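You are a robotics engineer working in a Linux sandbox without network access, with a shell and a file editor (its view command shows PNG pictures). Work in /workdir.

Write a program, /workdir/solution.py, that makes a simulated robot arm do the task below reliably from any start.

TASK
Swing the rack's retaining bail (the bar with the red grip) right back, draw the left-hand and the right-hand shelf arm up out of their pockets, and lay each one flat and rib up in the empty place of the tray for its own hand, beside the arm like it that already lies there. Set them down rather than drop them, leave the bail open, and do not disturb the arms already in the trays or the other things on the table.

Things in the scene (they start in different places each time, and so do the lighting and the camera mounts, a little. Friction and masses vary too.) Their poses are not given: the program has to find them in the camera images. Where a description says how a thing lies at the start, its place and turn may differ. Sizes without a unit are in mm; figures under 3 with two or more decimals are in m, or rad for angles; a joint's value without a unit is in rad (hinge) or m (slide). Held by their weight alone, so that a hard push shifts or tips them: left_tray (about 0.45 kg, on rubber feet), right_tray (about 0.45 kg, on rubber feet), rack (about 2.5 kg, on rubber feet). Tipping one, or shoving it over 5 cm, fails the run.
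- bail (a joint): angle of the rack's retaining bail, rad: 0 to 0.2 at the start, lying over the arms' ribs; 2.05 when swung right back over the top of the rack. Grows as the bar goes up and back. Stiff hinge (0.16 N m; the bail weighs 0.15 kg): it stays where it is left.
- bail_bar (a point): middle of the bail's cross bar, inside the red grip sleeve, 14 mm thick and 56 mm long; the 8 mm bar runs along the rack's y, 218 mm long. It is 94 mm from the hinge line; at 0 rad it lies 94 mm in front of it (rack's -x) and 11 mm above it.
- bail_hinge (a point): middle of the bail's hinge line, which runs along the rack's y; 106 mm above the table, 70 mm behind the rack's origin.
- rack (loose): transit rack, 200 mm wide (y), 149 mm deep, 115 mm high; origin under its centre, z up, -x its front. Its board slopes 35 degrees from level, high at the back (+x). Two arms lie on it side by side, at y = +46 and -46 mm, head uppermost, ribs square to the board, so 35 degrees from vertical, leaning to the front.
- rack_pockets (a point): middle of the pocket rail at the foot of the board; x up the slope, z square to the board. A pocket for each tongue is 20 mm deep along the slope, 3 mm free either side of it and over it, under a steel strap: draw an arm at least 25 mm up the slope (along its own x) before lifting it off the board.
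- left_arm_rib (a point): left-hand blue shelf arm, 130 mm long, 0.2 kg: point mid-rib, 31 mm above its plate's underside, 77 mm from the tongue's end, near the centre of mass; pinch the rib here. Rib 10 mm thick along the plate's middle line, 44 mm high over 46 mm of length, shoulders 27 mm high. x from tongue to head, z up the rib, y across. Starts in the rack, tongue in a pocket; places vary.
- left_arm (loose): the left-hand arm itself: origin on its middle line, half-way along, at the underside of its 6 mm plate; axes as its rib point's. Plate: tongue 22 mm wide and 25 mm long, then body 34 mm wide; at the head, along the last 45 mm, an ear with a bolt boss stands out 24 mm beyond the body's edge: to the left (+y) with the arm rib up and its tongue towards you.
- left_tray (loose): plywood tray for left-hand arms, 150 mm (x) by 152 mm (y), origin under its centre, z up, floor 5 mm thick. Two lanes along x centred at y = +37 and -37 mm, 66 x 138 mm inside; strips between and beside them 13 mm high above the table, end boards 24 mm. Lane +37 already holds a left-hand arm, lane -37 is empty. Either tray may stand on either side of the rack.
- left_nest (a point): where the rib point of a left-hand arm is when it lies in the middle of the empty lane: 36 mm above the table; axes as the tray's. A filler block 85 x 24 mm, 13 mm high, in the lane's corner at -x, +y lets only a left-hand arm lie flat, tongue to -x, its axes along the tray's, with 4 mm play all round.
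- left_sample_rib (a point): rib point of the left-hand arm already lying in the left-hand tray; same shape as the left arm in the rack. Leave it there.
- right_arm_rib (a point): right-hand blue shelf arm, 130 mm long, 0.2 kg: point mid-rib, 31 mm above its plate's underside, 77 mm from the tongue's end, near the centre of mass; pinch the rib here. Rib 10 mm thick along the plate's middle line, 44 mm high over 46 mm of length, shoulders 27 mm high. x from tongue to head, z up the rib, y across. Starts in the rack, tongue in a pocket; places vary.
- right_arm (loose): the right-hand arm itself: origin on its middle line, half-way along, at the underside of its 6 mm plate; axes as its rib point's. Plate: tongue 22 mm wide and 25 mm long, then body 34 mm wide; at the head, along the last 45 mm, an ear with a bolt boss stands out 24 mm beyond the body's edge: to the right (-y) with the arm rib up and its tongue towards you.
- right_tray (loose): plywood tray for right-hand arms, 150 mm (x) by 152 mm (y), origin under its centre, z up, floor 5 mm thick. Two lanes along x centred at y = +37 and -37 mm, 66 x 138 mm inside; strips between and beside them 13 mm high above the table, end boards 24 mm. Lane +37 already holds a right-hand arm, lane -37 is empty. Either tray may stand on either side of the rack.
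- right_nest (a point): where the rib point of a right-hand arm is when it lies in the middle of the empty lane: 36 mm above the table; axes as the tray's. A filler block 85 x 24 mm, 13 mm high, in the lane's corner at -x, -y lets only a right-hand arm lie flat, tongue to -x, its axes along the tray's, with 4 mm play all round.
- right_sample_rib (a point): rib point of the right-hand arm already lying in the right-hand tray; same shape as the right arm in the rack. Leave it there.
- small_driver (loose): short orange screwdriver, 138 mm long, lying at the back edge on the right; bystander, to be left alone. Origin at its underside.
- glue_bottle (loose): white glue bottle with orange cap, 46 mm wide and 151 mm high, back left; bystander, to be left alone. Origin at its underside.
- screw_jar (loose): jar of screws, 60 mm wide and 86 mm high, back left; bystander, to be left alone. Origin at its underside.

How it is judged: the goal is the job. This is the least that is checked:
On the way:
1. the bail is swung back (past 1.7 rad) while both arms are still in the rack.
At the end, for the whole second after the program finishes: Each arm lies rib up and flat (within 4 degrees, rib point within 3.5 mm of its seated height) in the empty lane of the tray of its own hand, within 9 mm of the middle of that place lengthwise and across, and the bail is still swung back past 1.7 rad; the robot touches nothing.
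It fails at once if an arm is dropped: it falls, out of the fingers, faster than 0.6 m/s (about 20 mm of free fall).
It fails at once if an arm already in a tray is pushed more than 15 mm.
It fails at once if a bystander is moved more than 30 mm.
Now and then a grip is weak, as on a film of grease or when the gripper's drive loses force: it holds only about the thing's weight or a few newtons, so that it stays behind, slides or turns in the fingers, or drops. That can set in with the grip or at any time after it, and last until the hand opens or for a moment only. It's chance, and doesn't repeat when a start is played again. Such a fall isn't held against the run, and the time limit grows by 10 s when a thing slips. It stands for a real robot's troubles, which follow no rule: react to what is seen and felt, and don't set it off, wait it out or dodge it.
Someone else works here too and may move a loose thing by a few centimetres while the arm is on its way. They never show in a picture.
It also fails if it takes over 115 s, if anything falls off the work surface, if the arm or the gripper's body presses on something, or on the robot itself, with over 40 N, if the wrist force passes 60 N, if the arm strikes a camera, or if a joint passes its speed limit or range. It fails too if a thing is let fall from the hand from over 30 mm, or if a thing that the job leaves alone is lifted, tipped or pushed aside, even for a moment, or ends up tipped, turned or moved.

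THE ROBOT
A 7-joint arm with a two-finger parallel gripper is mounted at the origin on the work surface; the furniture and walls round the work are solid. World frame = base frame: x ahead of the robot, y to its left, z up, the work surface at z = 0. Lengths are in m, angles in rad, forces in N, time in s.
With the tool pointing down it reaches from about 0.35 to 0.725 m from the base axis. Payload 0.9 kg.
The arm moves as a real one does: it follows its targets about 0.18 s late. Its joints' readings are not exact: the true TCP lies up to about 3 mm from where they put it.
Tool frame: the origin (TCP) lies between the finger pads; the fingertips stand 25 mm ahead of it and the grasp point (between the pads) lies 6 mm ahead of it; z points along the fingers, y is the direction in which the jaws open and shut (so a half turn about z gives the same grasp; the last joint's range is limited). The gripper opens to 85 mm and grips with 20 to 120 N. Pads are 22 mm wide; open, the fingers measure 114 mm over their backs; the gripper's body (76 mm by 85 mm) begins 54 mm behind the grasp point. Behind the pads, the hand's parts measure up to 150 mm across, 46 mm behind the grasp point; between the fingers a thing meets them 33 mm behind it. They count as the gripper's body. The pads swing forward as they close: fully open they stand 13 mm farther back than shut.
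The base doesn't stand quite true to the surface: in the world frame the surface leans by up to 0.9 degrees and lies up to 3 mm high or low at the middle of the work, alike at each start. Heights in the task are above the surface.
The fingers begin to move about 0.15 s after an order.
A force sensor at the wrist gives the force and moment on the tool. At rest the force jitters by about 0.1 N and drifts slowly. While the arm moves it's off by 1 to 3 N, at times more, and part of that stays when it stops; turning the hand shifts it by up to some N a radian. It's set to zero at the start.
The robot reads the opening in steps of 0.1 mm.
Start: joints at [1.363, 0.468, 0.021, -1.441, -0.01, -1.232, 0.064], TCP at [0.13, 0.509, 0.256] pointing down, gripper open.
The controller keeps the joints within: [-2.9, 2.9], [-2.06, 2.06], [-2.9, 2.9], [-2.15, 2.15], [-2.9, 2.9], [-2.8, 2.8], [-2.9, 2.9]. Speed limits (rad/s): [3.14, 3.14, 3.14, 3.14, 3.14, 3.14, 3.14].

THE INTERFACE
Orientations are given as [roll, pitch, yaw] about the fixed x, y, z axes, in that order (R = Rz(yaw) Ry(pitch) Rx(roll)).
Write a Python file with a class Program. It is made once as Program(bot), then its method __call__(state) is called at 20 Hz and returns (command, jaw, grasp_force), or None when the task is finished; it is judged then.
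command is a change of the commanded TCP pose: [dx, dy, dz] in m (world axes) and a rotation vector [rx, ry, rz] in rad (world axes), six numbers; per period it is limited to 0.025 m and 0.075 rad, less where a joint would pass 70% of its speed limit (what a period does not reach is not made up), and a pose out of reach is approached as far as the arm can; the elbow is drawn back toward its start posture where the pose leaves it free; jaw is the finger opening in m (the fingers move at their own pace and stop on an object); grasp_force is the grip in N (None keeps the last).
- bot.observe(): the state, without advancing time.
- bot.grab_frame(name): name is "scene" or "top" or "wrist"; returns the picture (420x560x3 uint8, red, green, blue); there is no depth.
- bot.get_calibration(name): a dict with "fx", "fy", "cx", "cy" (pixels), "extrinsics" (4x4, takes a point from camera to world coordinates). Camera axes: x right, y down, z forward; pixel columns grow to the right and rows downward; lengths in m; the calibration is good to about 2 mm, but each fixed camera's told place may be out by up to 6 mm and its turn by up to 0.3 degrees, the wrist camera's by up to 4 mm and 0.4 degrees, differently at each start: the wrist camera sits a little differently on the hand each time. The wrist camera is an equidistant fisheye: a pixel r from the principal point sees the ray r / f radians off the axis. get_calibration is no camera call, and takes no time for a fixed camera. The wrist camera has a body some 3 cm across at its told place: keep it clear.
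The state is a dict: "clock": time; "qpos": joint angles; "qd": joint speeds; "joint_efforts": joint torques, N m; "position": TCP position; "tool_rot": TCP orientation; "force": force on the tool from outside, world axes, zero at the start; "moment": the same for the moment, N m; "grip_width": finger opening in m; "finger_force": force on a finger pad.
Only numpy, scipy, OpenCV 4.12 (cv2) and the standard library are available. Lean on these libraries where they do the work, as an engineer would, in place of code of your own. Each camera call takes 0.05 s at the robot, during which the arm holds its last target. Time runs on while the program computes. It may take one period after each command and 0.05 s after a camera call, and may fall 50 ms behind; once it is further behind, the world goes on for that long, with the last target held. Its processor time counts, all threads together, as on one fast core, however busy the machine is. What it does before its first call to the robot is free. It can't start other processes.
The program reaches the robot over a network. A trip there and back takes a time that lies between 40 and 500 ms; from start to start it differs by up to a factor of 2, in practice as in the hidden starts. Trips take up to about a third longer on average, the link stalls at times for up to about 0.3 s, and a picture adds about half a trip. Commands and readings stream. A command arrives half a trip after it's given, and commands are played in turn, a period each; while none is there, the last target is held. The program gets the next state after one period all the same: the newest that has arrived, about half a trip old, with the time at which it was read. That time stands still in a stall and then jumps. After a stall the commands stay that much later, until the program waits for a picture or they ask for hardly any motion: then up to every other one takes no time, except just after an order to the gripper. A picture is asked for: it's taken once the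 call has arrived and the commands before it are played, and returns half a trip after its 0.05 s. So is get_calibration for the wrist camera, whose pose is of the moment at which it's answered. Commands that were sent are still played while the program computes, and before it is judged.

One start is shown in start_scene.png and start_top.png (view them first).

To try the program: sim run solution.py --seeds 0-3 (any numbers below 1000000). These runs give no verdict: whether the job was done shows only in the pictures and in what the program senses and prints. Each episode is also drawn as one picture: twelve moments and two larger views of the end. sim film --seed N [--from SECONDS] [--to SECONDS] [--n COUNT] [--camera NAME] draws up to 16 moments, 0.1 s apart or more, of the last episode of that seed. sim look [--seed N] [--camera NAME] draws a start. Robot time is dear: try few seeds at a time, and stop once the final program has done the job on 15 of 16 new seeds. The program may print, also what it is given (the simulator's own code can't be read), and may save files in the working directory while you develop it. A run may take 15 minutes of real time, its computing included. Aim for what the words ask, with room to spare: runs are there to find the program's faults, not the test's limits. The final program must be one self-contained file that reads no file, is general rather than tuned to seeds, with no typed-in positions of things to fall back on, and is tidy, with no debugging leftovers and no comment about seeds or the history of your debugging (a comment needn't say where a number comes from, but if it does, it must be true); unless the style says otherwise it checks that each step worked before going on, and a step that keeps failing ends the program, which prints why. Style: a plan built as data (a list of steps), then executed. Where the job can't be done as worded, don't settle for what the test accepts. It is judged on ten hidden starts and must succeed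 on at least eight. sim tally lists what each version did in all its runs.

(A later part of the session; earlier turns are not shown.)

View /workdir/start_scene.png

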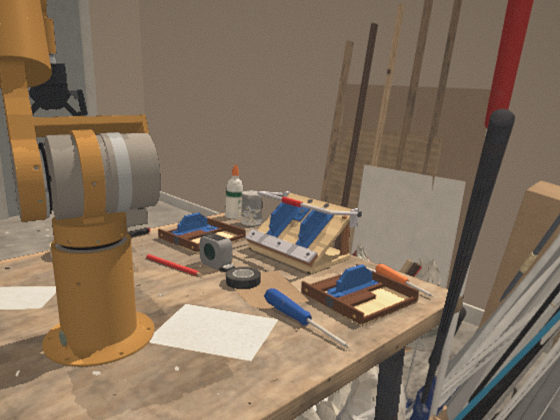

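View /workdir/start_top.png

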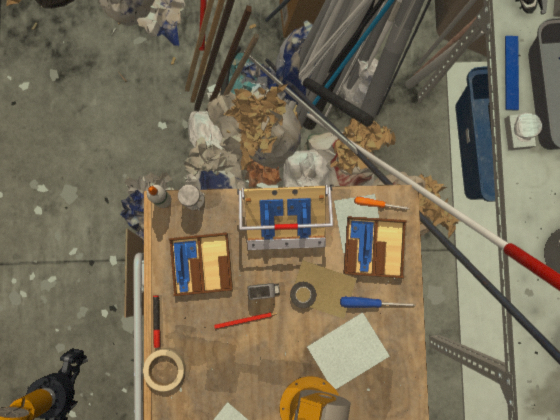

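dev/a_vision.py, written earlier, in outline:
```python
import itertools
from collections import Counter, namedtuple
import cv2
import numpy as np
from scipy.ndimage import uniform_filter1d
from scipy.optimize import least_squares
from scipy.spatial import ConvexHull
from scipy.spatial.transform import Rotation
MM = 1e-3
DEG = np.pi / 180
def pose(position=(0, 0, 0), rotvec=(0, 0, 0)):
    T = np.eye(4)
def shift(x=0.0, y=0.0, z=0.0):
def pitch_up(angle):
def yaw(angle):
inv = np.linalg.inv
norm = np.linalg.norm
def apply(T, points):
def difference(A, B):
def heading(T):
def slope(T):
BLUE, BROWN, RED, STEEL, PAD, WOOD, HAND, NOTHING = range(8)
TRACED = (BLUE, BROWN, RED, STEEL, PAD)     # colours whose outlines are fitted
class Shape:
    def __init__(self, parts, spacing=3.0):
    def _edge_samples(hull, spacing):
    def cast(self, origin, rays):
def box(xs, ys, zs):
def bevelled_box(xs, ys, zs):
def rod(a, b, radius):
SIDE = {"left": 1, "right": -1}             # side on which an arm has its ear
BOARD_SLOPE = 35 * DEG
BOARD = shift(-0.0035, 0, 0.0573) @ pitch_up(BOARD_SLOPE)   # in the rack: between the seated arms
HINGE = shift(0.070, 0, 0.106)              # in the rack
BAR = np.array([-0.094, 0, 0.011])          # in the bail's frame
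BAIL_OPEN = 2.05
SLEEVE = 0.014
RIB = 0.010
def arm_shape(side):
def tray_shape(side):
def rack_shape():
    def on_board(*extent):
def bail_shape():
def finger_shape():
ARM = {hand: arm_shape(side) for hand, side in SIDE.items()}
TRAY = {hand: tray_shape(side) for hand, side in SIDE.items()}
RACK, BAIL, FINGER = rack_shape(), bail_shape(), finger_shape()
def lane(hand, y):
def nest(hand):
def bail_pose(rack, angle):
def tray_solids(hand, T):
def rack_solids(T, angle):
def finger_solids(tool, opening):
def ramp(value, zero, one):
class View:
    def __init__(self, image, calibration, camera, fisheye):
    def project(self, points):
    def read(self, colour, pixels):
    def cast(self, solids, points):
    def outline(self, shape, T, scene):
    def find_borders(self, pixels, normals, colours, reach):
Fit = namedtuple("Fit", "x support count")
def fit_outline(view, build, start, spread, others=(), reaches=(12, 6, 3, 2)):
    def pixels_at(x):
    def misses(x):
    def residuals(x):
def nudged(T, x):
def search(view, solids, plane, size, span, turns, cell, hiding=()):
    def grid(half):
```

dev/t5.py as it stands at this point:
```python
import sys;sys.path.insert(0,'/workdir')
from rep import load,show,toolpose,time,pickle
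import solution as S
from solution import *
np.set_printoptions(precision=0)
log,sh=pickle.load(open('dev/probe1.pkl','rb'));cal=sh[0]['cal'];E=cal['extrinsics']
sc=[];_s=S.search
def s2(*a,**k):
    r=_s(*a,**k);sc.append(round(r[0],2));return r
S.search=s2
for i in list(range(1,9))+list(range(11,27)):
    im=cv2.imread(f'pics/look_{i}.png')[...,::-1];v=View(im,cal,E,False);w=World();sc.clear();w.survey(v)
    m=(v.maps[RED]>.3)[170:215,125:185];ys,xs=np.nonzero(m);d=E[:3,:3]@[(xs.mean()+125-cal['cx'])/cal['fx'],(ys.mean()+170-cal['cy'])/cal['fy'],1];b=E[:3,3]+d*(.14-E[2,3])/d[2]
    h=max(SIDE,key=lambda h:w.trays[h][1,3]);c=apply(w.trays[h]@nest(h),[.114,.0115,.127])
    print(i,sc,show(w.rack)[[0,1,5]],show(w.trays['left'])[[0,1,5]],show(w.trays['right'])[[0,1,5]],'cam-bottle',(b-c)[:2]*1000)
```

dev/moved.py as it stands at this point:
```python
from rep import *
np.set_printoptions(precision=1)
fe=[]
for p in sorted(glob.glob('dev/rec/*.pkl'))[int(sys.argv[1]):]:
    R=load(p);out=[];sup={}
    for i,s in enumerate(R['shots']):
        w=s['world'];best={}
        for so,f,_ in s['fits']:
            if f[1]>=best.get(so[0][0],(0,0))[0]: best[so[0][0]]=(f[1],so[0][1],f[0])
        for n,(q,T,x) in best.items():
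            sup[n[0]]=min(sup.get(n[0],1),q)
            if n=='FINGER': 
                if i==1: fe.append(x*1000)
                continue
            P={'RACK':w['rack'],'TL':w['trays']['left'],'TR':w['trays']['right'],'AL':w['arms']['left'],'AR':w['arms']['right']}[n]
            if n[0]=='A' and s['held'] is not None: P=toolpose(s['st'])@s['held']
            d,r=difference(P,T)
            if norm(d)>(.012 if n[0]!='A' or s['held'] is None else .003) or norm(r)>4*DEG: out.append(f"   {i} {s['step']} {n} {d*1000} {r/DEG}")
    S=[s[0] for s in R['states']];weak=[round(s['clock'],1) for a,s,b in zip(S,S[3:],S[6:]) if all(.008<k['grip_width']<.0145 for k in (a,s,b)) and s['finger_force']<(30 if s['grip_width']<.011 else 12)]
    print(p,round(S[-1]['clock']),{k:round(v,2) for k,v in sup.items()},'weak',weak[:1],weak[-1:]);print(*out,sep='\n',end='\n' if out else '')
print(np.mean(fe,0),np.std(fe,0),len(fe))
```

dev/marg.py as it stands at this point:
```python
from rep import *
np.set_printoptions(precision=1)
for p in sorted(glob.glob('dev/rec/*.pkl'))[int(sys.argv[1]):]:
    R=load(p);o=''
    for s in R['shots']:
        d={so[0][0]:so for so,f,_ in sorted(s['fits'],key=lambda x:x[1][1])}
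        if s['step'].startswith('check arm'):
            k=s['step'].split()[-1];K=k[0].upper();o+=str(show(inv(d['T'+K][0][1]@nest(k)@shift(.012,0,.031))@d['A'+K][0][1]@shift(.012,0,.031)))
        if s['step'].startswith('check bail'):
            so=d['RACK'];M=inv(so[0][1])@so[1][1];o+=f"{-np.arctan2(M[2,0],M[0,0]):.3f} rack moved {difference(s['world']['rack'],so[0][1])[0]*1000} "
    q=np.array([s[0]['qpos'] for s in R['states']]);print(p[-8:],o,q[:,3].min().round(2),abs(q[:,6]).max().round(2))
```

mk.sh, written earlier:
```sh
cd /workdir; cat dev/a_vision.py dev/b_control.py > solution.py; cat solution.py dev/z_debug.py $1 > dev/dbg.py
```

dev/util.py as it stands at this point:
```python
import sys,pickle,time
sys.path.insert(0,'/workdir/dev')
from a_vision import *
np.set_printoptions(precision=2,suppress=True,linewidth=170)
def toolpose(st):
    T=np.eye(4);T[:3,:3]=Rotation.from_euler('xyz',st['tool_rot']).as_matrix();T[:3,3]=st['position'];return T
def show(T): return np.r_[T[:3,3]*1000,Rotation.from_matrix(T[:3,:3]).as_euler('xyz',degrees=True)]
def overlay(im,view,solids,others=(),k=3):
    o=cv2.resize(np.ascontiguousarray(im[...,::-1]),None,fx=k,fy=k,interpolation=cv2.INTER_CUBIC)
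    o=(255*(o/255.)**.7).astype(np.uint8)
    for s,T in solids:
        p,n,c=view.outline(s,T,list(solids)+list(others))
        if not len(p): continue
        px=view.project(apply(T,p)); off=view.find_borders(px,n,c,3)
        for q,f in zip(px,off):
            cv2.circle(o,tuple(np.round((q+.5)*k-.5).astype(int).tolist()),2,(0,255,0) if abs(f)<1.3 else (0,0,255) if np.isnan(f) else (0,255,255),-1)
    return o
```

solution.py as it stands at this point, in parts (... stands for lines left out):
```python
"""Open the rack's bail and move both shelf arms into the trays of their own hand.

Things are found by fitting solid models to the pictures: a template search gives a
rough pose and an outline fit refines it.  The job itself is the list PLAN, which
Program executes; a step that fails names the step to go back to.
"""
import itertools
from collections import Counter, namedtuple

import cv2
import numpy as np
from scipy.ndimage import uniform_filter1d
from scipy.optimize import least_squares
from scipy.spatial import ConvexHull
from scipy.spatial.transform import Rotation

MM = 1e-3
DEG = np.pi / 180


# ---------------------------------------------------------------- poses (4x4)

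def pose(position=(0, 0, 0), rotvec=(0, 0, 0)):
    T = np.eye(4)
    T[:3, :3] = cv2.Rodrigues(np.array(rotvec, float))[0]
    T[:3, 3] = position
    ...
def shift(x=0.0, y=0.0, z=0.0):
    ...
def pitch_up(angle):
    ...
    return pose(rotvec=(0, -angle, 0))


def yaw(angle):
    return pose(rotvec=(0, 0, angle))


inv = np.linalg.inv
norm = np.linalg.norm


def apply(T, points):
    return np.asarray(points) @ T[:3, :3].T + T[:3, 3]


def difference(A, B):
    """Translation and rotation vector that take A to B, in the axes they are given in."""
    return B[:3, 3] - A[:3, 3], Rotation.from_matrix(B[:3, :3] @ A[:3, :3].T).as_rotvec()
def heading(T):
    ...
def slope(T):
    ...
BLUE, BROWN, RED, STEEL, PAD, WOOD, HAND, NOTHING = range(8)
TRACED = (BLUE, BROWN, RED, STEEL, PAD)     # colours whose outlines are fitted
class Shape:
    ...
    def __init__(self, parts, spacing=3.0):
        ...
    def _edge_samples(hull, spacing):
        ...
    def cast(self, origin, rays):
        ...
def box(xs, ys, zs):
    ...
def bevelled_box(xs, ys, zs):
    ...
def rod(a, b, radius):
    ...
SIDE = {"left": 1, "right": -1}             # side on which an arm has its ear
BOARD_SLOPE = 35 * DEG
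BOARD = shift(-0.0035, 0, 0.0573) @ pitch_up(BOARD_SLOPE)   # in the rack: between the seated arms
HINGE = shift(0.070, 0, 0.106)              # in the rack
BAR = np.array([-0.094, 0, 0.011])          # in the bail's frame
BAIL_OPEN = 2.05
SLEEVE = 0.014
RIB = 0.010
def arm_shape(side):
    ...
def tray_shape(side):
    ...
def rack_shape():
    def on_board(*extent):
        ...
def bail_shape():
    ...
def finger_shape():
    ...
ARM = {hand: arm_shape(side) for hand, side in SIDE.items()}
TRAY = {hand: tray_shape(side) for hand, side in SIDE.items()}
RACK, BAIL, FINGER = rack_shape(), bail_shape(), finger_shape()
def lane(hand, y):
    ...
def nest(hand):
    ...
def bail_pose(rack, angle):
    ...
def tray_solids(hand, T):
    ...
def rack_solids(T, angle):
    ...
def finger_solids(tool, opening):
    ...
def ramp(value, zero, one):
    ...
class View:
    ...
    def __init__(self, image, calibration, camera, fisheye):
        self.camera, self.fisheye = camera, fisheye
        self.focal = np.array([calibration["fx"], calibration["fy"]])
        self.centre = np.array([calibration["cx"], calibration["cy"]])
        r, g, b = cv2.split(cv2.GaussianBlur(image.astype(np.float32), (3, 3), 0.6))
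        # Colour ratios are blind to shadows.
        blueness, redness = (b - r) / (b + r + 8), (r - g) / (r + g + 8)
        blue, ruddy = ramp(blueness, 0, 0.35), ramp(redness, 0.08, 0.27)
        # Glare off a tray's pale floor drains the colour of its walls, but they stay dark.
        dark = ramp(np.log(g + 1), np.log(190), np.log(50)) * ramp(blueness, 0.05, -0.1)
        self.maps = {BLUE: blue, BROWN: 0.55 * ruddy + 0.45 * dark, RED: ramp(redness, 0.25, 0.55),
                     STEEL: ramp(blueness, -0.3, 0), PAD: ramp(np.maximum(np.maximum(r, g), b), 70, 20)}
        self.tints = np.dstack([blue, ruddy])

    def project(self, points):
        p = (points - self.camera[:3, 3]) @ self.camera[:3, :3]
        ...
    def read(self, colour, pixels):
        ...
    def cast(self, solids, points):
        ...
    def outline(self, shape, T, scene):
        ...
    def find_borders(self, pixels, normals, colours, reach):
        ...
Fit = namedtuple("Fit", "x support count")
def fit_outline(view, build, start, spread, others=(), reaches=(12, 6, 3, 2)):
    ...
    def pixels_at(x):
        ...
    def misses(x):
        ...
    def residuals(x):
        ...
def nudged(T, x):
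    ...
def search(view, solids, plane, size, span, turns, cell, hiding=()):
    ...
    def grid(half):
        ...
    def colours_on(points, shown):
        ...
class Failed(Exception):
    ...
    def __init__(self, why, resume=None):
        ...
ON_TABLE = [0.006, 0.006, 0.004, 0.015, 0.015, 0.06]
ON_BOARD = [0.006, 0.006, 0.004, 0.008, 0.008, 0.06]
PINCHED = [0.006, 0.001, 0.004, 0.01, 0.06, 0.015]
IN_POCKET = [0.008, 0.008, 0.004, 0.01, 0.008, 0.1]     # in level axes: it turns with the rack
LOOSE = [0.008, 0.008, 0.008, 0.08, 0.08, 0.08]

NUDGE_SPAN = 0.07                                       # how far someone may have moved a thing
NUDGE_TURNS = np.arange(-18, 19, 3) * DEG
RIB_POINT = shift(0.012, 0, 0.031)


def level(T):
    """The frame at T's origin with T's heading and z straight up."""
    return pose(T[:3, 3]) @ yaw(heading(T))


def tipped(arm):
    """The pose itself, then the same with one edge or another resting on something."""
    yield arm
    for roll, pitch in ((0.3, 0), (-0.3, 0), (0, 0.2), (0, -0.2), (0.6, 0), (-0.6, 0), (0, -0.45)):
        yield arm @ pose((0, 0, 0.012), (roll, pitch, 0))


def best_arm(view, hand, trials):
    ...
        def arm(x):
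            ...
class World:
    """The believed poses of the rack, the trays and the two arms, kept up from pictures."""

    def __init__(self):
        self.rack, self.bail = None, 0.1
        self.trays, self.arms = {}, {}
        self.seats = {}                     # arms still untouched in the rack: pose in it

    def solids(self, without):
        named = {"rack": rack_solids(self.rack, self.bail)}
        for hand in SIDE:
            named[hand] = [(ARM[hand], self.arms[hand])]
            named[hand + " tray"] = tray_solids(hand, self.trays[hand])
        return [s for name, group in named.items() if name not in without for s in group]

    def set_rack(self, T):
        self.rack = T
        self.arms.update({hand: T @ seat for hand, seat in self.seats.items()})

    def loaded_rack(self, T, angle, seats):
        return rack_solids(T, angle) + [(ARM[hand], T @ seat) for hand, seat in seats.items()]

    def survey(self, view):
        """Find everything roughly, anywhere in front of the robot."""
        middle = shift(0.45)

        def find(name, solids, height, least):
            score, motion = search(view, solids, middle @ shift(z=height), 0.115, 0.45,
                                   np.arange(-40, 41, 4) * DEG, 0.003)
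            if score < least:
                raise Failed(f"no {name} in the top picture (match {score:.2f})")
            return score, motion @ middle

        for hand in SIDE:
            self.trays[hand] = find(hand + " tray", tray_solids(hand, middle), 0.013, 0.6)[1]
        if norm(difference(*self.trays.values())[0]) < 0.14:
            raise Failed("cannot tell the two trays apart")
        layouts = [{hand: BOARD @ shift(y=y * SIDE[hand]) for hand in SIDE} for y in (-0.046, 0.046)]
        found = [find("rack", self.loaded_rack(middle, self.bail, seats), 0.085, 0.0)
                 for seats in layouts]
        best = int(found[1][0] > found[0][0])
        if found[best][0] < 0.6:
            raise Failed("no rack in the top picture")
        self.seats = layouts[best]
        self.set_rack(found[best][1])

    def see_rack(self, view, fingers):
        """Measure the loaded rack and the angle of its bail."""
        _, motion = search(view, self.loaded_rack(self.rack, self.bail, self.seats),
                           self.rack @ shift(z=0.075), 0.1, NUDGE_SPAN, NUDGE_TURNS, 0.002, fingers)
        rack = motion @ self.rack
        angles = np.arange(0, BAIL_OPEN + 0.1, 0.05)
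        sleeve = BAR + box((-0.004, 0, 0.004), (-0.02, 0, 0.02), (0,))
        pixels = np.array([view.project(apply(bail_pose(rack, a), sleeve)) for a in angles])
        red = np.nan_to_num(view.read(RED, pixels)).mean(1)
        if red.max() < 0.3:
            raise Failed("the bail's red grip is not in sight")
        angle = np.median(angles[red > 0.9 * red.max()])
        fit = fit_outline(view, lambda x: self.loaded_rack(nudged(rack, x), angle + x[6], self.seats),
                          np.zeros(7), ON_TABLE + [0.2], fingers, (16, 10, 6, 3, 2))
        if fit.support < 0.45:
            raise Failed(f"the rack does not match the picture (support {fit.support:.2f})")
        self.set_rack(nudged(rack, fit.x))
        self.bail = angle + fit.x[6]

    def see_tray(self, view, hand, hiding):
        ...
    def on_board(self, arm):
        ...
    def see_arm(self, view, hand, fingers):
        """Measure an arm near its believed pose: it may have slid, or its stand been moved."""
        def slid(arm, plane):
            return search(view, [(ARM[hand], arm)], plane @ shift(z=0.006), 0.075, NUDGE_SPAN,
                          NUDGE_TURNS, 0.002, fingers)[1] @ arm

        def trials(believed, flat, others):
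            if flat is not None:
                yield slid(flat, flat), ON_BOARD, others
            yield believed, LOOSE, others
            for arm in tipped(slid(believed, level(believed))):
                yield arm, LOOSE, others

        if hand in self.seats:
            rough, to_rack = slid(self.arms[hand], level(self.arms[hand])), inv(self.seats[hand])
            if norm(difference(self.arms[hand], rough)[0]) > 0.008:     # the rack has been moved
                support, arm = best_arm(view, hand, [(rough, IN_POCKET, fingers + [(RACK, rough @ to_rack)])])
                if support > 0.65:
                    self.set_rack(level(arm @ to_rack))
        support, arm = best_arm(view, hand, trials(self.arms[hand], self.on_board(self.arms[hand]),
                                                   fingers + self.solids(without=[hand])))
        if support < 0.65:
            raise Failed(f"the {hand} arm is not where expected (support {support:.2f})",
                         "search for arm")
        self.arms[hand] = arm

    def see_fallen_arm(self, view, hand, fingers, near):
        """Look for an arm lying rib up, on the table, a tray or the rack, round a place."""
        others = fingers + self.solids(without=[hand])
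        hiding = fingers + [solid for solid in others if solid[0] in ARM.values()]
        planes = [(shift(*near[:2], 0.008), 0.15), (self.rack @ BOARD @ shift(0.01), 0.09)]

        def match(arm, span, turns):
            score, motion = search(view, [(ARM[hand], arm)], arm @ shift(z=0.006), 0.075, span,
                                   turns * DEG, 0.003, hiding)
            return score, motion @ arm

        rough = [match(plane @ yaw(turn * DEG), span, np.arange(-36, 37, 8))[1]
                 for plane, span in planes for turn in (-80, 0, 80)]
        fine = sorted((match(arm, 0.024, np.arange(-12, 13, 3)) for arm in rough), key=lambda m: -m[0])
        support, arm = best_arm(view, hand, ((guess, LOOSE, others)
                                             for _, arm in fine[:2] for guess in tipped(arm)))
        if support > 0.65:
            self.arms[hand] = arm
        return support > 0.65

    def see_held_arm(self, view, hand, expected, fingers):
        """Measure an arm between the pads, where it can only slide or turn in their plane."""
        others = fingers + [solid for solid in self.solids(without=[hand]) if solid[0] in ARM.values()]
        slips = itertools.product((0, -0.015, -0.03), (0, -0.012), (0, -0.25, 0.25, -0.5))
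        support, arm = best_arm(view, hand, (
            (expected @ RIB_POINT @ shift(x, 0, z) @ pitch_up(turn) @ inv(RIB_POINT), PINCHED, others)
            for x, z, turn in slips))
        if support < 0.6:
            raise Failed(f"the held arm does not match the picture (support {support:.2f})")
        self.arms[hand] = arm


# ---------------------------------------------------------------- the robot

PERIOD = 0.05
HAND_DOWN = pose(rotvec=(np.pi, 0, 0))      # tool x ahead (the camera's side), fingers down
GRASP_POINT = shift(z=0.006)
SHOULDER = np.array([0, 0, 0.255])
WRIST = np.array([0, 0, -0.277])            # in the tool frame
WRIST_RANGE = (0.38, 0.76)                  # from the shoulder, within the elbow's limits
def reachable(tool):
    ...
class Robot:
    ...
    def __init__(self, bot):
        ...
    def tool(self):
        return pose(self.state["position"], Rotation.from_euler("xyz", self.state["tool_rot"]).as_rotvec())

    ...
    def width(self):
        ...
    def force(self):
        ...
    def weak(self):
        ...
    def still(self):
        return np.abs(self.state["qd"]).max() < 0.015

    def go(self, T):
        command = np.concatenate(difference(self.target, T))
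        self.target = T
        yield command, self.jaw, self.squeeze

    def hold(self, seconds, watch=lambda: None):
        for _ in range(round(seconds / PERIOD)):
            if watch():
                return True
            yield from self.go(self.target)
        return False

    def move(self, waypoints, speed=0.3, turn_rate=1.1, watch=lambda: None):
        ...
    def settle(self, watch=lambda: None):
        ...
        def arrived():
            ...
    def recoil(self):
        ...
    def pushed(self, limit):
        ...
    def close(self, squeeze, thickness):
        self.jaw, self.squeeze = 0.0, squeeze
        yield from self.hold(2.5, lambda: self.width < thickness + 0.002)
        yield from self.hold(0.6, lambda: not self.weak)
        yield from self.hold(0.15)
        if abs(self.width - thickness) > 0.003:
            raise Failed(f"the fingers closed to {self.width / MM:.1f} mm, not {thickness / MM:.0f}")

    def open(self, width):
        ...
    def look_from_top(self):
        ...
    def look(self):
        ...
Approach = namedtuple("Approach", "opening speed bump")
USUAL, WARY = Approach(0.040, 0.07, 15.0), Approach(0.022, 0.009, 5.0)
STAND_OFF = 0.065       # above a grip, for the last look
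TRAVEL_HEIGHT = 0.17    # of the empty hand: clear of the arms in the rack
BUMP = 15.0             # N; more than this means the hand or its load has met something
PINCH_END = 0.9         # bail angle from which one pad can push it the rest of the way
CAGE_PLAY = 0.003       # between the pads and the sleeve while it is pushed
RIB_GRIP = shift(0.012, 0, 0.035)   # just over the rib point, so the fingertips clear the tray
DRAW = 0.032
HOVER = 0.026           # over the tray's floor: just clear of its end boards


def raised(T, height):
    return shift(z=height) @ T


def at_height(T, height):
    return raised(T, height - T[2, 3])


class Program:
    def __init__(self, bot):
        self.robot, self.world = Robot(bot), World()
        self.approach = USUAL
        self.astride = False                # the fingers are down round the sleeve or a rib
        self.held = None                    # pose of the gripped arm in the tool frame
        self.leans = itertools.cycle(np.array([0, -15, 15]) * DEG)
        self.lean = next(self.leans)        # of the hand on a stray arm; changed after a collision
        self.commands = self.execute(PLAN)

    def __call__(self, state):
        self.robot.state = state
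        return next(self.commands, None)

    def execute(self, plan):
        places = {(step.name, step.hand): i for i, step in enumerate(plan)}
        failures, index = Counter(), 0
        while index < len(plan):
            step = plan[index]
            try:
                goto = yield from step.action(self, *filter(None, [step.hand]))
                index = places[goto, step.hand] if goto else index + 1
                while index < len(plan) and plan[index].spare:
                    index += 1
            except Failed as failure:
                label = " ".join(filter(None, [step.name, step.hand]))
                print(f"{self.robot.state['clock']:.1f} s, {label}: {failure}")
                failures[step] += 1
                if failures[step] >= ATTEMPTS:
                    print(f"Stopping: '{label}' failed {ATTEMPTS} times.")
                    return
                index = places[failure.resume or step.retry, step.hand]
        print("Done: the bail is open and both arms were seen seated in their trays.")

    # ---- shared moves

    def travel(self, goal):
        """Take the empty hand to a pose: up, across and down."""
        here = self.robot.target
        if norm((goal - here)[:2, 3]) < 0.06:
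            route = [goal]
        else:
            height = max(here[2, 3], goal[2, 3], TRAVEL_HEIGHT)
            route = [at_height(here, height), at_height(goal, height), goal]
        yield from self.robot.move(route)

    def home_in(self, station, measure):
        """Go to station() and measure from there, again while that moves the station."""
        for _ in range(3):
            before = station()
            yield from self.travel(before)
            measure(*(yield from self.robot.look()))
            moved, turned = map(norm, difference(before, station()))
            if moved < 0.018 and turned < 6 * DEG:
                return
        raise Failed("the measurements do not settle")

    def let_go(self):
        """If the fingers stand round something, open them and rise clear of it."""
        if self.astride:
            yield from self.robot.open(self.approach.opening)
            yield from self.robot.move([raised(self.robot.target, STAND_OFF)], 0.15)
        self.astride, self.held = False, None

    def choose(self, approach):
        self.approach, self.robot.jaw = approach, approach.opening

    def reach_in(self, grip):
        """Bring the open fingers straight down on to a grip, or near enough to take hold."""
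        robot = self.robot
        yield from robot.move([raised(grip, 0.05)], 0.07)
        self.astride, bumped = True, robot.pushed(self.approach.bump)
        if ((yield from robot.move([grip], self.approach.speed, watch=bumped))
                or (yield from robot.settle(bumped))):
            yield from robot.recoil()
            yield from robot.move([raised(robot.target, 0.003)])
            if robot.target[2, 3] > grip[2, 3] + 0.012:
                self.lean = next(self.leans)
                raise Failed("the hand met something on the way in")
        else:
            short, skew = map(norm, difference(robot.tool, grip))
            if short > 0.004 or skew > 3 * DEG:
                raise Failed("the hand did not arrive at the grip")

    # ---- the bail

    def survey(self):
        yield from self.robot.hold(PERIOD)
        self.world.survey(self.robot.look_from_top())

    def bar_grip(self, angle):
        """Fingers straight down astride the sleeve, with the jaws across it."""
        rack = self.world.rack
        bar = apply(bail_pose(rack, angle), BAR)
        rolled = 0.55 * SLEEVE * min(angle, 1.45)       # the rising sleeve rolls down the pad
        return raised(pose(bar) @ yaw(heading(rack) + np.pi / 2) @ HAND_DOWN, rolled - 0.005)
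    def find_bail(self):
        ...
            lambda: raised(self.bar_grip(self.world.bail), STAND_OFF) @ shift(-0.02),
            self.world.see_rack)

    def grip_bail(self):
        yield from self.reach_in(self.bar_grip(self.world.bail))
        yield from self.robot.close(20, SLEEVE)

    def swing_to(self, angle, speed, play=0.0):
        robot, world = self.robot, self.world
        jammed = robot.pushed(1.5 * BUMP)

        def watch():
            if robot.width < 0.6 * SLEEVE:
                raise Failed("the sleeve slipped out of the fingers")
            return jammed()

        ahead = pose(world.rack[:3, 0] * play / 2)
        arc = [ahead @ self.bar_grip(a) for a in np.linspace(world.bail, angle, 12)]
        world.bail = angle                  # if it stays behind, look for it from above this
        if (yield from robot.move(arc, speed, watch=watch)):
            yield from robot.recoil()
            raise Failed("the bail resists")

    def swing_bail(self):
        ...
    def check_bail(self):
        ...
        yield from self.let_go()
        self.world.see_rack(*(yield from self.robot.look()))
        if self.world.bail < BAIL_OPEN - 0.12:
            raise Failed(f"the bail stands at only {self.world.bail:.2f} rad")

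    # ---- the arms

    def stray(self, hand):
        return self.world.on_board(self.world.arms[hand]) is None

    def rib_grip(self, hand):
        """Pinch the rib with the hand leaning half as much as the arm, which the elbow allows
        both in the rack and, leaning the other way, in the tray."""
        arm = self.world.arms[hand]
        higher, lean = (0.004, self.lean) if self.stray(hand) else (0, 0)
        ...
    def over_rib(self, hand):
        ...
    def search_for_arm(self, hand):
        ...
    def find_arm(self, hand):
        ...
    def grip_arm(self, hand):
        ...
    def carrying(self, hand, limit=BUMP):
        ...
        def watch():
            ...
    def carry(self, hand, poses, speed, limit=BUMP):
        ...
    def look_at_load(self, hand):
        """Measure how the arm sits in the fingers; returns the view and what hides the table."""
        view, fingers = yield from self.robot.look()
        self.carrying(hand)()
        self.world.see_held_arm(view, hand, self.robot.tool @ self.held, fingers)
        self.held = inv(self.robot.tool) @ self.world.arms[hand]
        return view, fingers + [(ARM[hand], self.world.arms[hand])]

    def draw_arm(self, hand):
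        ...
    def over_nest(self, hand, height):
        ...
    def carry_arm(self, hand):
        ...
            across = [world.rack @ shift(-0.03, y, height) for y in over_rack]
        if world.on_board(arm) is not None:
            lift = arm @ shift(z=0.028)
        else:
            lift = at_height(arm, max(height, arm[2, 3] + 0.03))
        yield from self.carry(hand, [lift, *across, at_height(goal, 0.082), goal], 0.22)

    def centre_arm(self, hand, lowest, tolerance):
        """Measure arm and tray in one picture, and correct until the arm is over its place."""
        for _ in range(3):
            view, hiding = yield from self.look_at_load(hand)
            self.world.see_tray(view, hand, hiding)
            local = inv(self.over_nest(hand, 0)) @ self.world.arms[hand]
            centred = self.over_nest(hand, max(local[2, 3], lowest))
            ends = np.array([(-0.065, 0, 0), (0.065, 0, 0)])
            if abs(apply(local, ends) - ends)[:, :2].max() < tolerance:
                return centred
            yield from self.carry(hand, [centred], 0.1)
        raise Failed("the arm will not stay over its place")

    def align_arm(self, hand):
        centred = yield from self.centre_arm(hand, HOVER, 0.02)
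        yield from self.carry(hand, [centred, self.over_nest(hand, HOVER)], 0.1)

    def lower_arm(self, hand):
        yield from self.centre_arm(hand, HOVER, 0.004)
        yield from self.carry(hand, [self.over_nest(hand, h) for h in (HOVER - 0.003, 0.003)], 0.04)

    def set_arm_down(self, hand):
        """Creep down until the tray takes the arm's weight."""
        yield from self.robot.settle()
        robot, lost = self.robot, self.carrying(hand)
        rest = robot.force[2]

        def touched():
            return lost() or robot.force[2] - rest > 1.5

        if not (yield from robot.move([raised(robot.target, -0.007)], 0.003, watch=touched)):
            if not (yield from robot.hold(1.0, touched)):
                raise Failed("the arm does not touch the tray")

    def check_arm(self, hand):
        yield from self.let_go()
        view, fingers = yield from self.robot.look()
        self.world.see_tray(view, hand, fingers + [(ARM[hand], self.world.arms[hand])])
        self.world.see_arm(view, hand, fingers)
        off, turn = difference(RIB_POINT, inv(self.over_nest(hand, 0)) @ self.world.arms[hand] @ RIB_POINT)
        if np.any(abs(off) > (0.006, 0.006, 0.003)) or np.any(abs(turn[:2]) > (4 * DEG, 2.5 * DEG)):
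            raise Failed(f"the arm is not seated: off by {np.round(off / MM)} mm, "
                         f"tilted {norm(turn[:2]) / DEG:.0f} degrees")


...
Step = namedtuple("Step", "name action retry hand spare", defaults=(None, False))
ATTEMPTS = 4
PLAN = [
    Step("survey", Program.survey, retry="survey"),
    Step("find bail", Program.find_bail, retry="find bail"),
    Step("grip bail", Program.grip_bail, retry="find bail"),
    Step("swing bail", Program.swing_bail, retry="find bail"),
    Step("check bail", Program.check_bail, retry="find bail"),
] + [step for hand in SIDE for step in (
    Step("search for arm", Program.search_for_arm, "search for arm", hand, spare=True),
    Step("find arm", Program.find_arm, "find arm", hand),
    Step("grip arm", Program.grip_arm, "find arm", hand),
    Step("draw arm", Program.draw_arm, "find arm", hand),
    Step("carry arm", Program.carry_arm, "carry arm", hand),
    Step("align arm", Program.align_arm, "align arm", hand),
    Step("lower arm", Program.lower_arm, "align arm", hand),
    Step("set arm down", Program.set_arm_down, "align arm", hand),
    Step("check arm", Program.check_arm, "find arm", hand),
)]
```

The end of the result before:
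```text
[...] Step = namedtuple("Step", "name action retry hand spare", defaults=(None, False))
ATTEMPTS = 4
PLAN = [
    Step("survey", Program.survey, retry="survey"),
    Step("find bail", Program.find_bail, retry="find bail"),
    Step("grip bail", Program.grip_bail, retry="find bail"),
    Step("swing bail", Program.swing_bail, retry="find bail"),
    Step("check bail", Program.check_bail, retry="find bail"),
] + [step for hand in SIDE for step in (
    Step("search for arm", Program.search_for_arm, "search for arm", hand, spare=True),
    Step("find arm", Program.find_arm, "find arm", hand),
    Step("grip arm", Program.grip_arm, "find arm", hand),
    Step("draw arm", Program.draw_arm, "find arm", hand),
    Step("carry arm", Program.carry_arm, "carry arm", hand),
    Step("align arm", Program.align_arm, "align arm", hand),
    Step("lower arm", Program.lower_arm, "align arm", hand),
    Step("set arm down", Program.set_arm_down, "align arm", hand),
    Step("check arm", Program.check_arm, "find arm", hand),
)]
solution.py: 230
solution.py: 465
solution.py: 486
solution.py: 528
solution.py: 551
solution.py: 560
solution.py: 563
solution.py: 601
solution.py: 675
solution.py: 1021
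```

```bash
cd /workdir && python3 - <<'E'
def rep(a,b):
    global s
    assert s.count(a)==1,a
    s=s.replace(a,b)
s=open('dev/a_vision.py').read()
rep('''        self.maps = {BLUE: blue, BROWN: 0.55 * ruddy + 0.45 * dark, RED: ramp(redness, 0.25, 0.55),
                     STEEL: ramp(blueness, -0.3, 0), PAD: ramp(np.maximum(np.maximum(r, g), b), 70, 20)}
''','''        self.maps = {BLUE: blue,
                     BROWN: 0.55 * ruddy + 0.45 * dark,
                     RED: ramp(redness, 0.25, 0.55),
                     STEEL: ramp(blueness, -0.3, 0),
                     PAD: ramp(np.maximum.reduce([r, g, b]), 70, 20)}
''')
rep('''def apply(T, points):''','''def level(T):
    """The frame at T's origin with T's heading and z straight up."""
    return pose(T[:3, 3]) @ yaw(heading(T))


def raised(T, height):
    return shift(z=height) @ T


def at_height(T, height):
    return raised(T, height - T[2, 3])


def apply(T, points):''')
rep('''inv = np.linalg.inv
norm = np.linalg.norm


''','')
rep("DEG = np.pi / 180\n","DEG = np.pi / 180\ninv, norm = np.linalg.inv, np.linalg.norm\n")
rep("rough pose and an outline fit refines it.  The job","rough pose and an outline fit refines it.  A \"solid\" is a (Shape, pose) pair.  The job")
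s=s.replace('''rough pose and an outline fit refines it.  A "solid" is a (Shape, pose) pair.  The job itself is the list PLAN, which
Program executes; a step that fails names the step to go back to.''','''rough pose and an outline fit refines it.  A "solid" is a (Shape, pose) pair.

The job itself is the list PLAN at the end of the file, which Program executes.  A step
that fails goes back to an earlier one; a step that keeps failing ends the program.''')
open('dev/a_vision.py','w').write(s)
s=open('dev/b_control.py').read()
rep('''def level(T):
    """The frame at T's origin with T's heading and z straight up."""
    return pose(T[:3, 3]) @ yaw(heading(T))


''','')
rep('''def raised(T, height):
    return shift(z=height) @ T


def at_height(T, height):
    return raised(T, height - T[2, 3])


''','')
rep("RIB_POINT = shift(0.012, 0, 0.031)\n","RIB_POINT = shift(0.012, 0, 0.031)\nARM_SEEN = 0.65                                         # least support for an arm's outline\n")
a=s.index("    def solids(self");b=s.index("    def set_rack(")
s=s[:a]+'''    def around(self, hand):
        """Every known solid but the arm of that hand."""
        solids = rack_solids(self.rack, self.bail)
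        solids += [(ARM[other], T) for other, T in self.arms.items() if other != hand]
        return solids + [solid for tray in self.trays.items() for solid in tray_solids(*tray)]

    def other_arms(self, hand):
        return [solid for solid in self.around(hand) if solid[0] in ARM.values()]

'''+s[b:]
rep('''    def loaded_rack(self, T, angle, seats):
        return rack_solids(T, angle) + [(ARM[hand], T @ seat) for hand, seat in seats.items()]

''','')
rep('''def tipped(arm):''','''def loaded_rack(T, angle, seats):
    return rack_solids(T, angle) + [(ARM[hand], T @ seat) for hand, seat in seats.items()]


def tipped(arm):''')
s=s.replace("self.loaded_rack(","loaded_rack(")
a=s.index("        def find(name");b=s.index("    def see_rack(")
s=s[:a]+'''        def find(name, variants, height):
            """The number and pose of the variant of a thing that matches best."""
            matches = [search(view, solids, raised(middle, height), 0.115, 0.45,
                              np.arange(-40, 41, 4) * DEG, 0.003) for solids in variants]
            best = int(np.argmax([score for score, _ in matches]))
            score, motion = matches[best]
            if score < 0.55:
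                raise Failed(f"no {name} in the top picture (match {score:.2f})")
            return best, motion @ middle

        for hand in SIDE:
            _, self.trays[hand] = find(hand + " tray", [tray_solids(hand, middle)], 0.013)
        if norm(difference(*self.trays.values())[0]) < 0.14:
            raise Failed("cannot tell the two trays apart")
        layouts = [{hand: BOARD @ shift(y=y * side) for hand, side in SIDE.items()}
                   for y in (-0.046, 0.046)]
        best, rack = find("rack", [loaded_rack(middle, self.bail, s) for s in layouts], 0.085)
        self.seats = layouts[best]
        self.set_rack(rack)

'''+s[b:]
rep('''                support, arm = best_arm(view, hand, [(rough, IN_POCKET, fingers + [(RACK, rough @ to_rack)])])
                if support > 0.65:
''','''                others = fingers + [(RACK, rough @ to_rack)]
                support, arm = best_arm(view, hand, [(rough, IN_POCKET, others)])
                if support > ARM_SEEN:
''')
rep('''fingers + self.solids(without=[hand])))
        if support < 0.65:''','''fingers + self.around(hand)))
        if support < ARM_SEEN:''')
rep('''        others = fingers + self.solids(without=[hand])
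        hiding = fingers + [solid for solid in others if solid[0] in ARM.values()]
''','''        others, hiding = fingers + self.around(hand), fingers + self.other_arms(hand)
''')
rep('''        fine = sorted((match(arm, 0.024, np.arange(-12, 13, 3)) for arm in rough), key=lambda m: -m[0])
''','''        fine = [match(arm, 0.024, np.arange(-12, 13, 3)) for arm in rough]
        fine.sort(key=lambda found: -found[0])
''')
rep('''        if support > 0.65:
            self.arms[hand] = arm
        return support > 0.65''','''        if support > ARM_SEEN:
            self.arms[hand] = arm
        return support > ARM_SEEN''')
a=s.index("        others = fingers + [solid for solid in self.solids");b=s.index("# ---------------------------------------------------------------- the robot")
s=s[:a]+'''        slips = itertools.product((0, -0.015, -0.03), (0, -0.012), (0, -0.25, 0.25, -0.5))
        guesses = (expected @ RIB_POINT @ shift(x, 0, z) @ pitch_up(turn) @ inv(RIB_POINT)
                   for x, z, turn in slips)
        others = fingers + self.other_arms(hand)
        support, arm = best_arm(view, hand, ((guess, PINCHED, others) for guess in guesses))
        if support > ARM_SEEN:
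            self.arms[hand] = arm
        return support > ARM_SEEN


'''+s[b:]
rep('''        self.world.see_held_arm(view, hand, self.robot.tool @ self.held, fingers)
''','''        if not self.world.see_held_arm(view, hand, self.robot.tool @ self.held, fingers):
            empty = self.robot.state["finger_force"] < 1
            raise Failed("the arm is not seen in the fingers", "search for arm" if empty else None)
''')
rep('''        return pose(self.state["position"], Rotation.from_euler("xyz", self.state["tool_rot"]).as_rotvec())
''','''        turn = Rotation.from_euler("xyz", self.state["tool_rot"])
        return pose(self.state["position"], turn.as_rotvec())
''')
rep('''f"the fingers closed to {self.width / MM:.1f} mm, not {thickness / MM:.0f}"''','''f"the fingers closed to {self.width / MM:.0f} mm"''')
rep('''        off, turn = difference(RIB_POINT, inv(self.over_nest(hand, 0)) @ self.world.arms[hand] @ RIB_POINT)
''','''        local = inv(self.over_nest(hand, 0)) @ self.world.arms[hand]
        off, turn = difference(RIB_POINT, local @ RIB_POINT)
''')
rep('''        yield from self.robot.settle()
        robot, lost = self.robot, self.carrying(hand)
        rest = robot.force[2]

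        def touched():
            return lost() or''','''        robot = self.robot
        yield from robot.settle()
        bumped, rest = self.carrying(hand), robot.force[2]

        def touched():
            return bumped() or''')
rep('''    def centre_arm(self, hand, lowest, tolerance):''','''    def centre_arm(self, hand, tolerance):''')
rep("max(local[2, 3], lowest)","max(local[2, 3], HOVER)")
rep("self.centre_arm(hand, HOVER, 0.02)","self.centre_arm(hand, 0.02)")
rep("self.centre_arm(hand, HOVER, 0.004)","self.centre_arm(hand, 0.004)")
rep('''    def hold(self, seconds, watch=lambda: None):
''','''    def hold(self, seconds, watch=lambda: None):
        """Stay put; stop early, returning True, if watch() says so."""
''')
rep('''    def swing_to(self, angle, speed, play=0.0):
''','''    def swing_to(self, angle, speed, play=0.0):
        """Follow the bar's arc, ahead of it by half the play between the pads."""
''')
rep('''    def stray(self, hand):
''','''    def stray(self, hand):
        """Whether the arm lies anywhere but flat on the rack's board."""
''')
rep('''    def execute(self, plan):
''','''    def execute(self, plan):
        """Run the steps in turn; an action may return the name of the step to go on with."""
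''')
rep('''    def survey(self):
        yield from self.robot.hold(PERIOD)
        self.world.survey(self.robot.look_from_top())

''','')
rep('''    # ---- the bail
''','''    # ---- the survey

    def survey(self):
        yield from self.robot.hold(PERIOD)
        self.world.survey(self.robot.look_from_top())

    # ---- the bail
''')
open('dev/b_control.py','w').write(s)
E
cat > dev/z_bail.py <<'E'

_rng = np.random.default_rng()
def _jolt(T):
    a = _rng.uniform(0, 6.28); return T @ shift(.035*np.cos(a), .035*np.sin(a)) @ yaw(_rng.uniform(-.15, .15))
_D = Program
class Program(_D):
    def __call__(s, st):
        c = super().__call__(st)
        if c is None: return c
        name = REC['steps'][-1][1]
        if name.startswith('swing') or hasattr(s, 'tick'):
            s.tick = getattr(s, 'tick', 0) + 1
            if s.tick == 1: s.at = int(_rng.integers(0, 10)); print('test release at tick', s.at)
            if s.at <= s.tick < s.at + 20: return c[0], 0.05, c[2]
        return c
def _w(step):
    def act(self, hand):
        if hand in self.world.seats: self.world.set_rack(_jolt(self.world.rack))
        return (yield from step.action(self, hand))
    return step._replace(action=act) if step.name == 'find arm' else step
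PLAN = [_w(s) for s in PLAN]
E
sh dev/mk.sh dev/z_bail.py; awk 'length>100{print FILENAME": "FNR}' solution.py; sed -i 's/^from a_vision import \*/sys.path.insert(0,"\/workdir")\nfrom solution import */' dev/util.py; python3 dev/t7.py -8; python3 dev/t5.py 2>/dev/null | wc -l; sim run dev/dbg.py --seeds 30-31; python3 dev/moved.py -2; python3 dev/marg.py -2
```

```text
25db.pkl 8 find arm right AR 1 [-0.6  0.3  3.2] [0.7 0.7 0.4] 0.99
25db.pkl 8 find arm right AR 2 [-0.6  0.3  3.2] [0.7 0.7 0.4] 0.99
41e6.pkl 8 find arm right AR 1 [-0.9  0.2  2.5] [0.6 0.4 0.4] 0.97
41e6.pkl 8 find arm right AR 2 [-0.9  0.2  2.6] [0.7 0.4 0.4] 0.96
9e93.pkl 3 find arm left AL 0 [-0.2  0.1  2.1] [ 0.1  0.2 -0. ] 0.95
9e93.pkl 3 find arm left AL 1 [-0.3  0.1  2.3] [0.5 0.6 0.2] 0.95
9e93.pkl 3 find arm left AL 2 [-0.3  0.1  2.3] [0.5 0.6 0.2] 0.95
9e93.pkl 8 find arm right AR 1 [-0.5  0.2  2.6] [0.5 0.5 0.3] 0.96
9e93.pkl 8 find arm right AR 2 [-0.4  0.2  2.6] [0.4 0.5 0.2] 0.96
d491.pkl 3 find arm left AL 2 [-0.8  0.1  1.9] [0.5 0.6 0.2] 0.97
d491.pkl 8 find arm right AR 1 [-0.6  0.2  2.9] [0.3 0.8 0.2] 0.95
d491.pkl 8 find arm right AR 2 [-0.6  0.2  2.9] [0.5 0.7 0.3] 0.95
6b26.pkl 1 find bail  RACK 2 the bail's red grip is not in sight
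6b26.pkl 8 find arm right AR 1 [-1.   0.1  2.4] [0.4 0.3 0.3] 0.98
6b26.pkl 8 find arm right AR 2 [-1.   0.1  2.4] [0.4 0.2 0.3] 0.98
60bc.pkl 8 find arm right AR 0 [-0.3  0.1  2.3] [-0.   0.3 -0. ] 0.97
60bc.pkl 8 find arm right AR 1 [-0.5  0.2  2.4] [0.4 0.7 0.2] 0.97
60bc.pkl 8 find arm right AR 2 [-0.5  0.2  2.4] [0.4 0.7 0.2] 0.97
18 240 tray support new/old min [0.82, 0.83] mean [0.94, 0.95] [0. 0. 0.] [0.1 0.  0.2]
24
seed 30: ran (77.14 s, 2.83 s of it while the program computed)
  peaks (forces smoothed over 0.04 s; joint_speed as a share of its limit): {'wrist_N': 13.99, 'joint_speed': 0.45}
  printed:
    /workdir/dev/rec/1799216934_473b.pkl
    test release at tick 7
    11.1 s, swing bail: the sleeve slipped out of the fingers
    Done: the bail is open and both arms were seen seated in their trays.
seed 31: ran (74.93 s, 2.72 s of it while the program computed)
  peaks (forces smoothed over 0.04 s; joint_speed as a share of its limit): {'wrist_N': 13.85, 'joint_speed': 0.42}
  printed:
    /workdir/dev/rec/1799216934_b810.pkl
    test release at tick 7
    11.1 s, swing bail: the sleeve slipped out of the fingers
    Done: the bail is open and both arms were seen seated in their trays.
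seed 30 drawn, picture: /workdir/pics/film_25_30.png
seed 31 drawn, picture: /workdir/pics/film_25_31.png
2 run
dev/rec/1799216934_473b.pkl 75 {'F': 0.92, 'R': 0.88, 'A': 0.97, 'T': 0.87} weak [] []
   5 find arm left AL [13.8 32.3 -1. ] [0.1 0.  1. ]
   11 find arm right AR [ 26.3 -17.4  -1.5] [-0.4 -0.2  5. ]
dev/rec/1799216934_b810.pkl 73 {'F': 0.92, 'R': 0.83, 'A': 0.95, 'T': 0.86} weak [] []
   5 find arm left AL [32.4 16.2 -0. ] [0.5 0.8 4.7]
   11 find arm right AR [-29.1 -17.4  -0.2] [ 0.5 -0.1 -3.6]
[-0.4  1.9 -0.9] [2.  1.4 1.3] 2
473b.pkl 2.031 rack moved [-1.2  0.7  1.8] [ 1.2 -0.9  0.5  1.8  0.6 -0.3][ 1.1 -1.4  1.6  1.8 -0.1 -0.2] -2.11 1.65
b810.pkl 2.003 rack moved [-0.8  1.2 -1.8] [ 0.9 -1.2  0.2  1.4  0.8 -0.3][ 0.9 -0.9  0.8  1.6 -0.2 -0.3] -2.06 1.49
```

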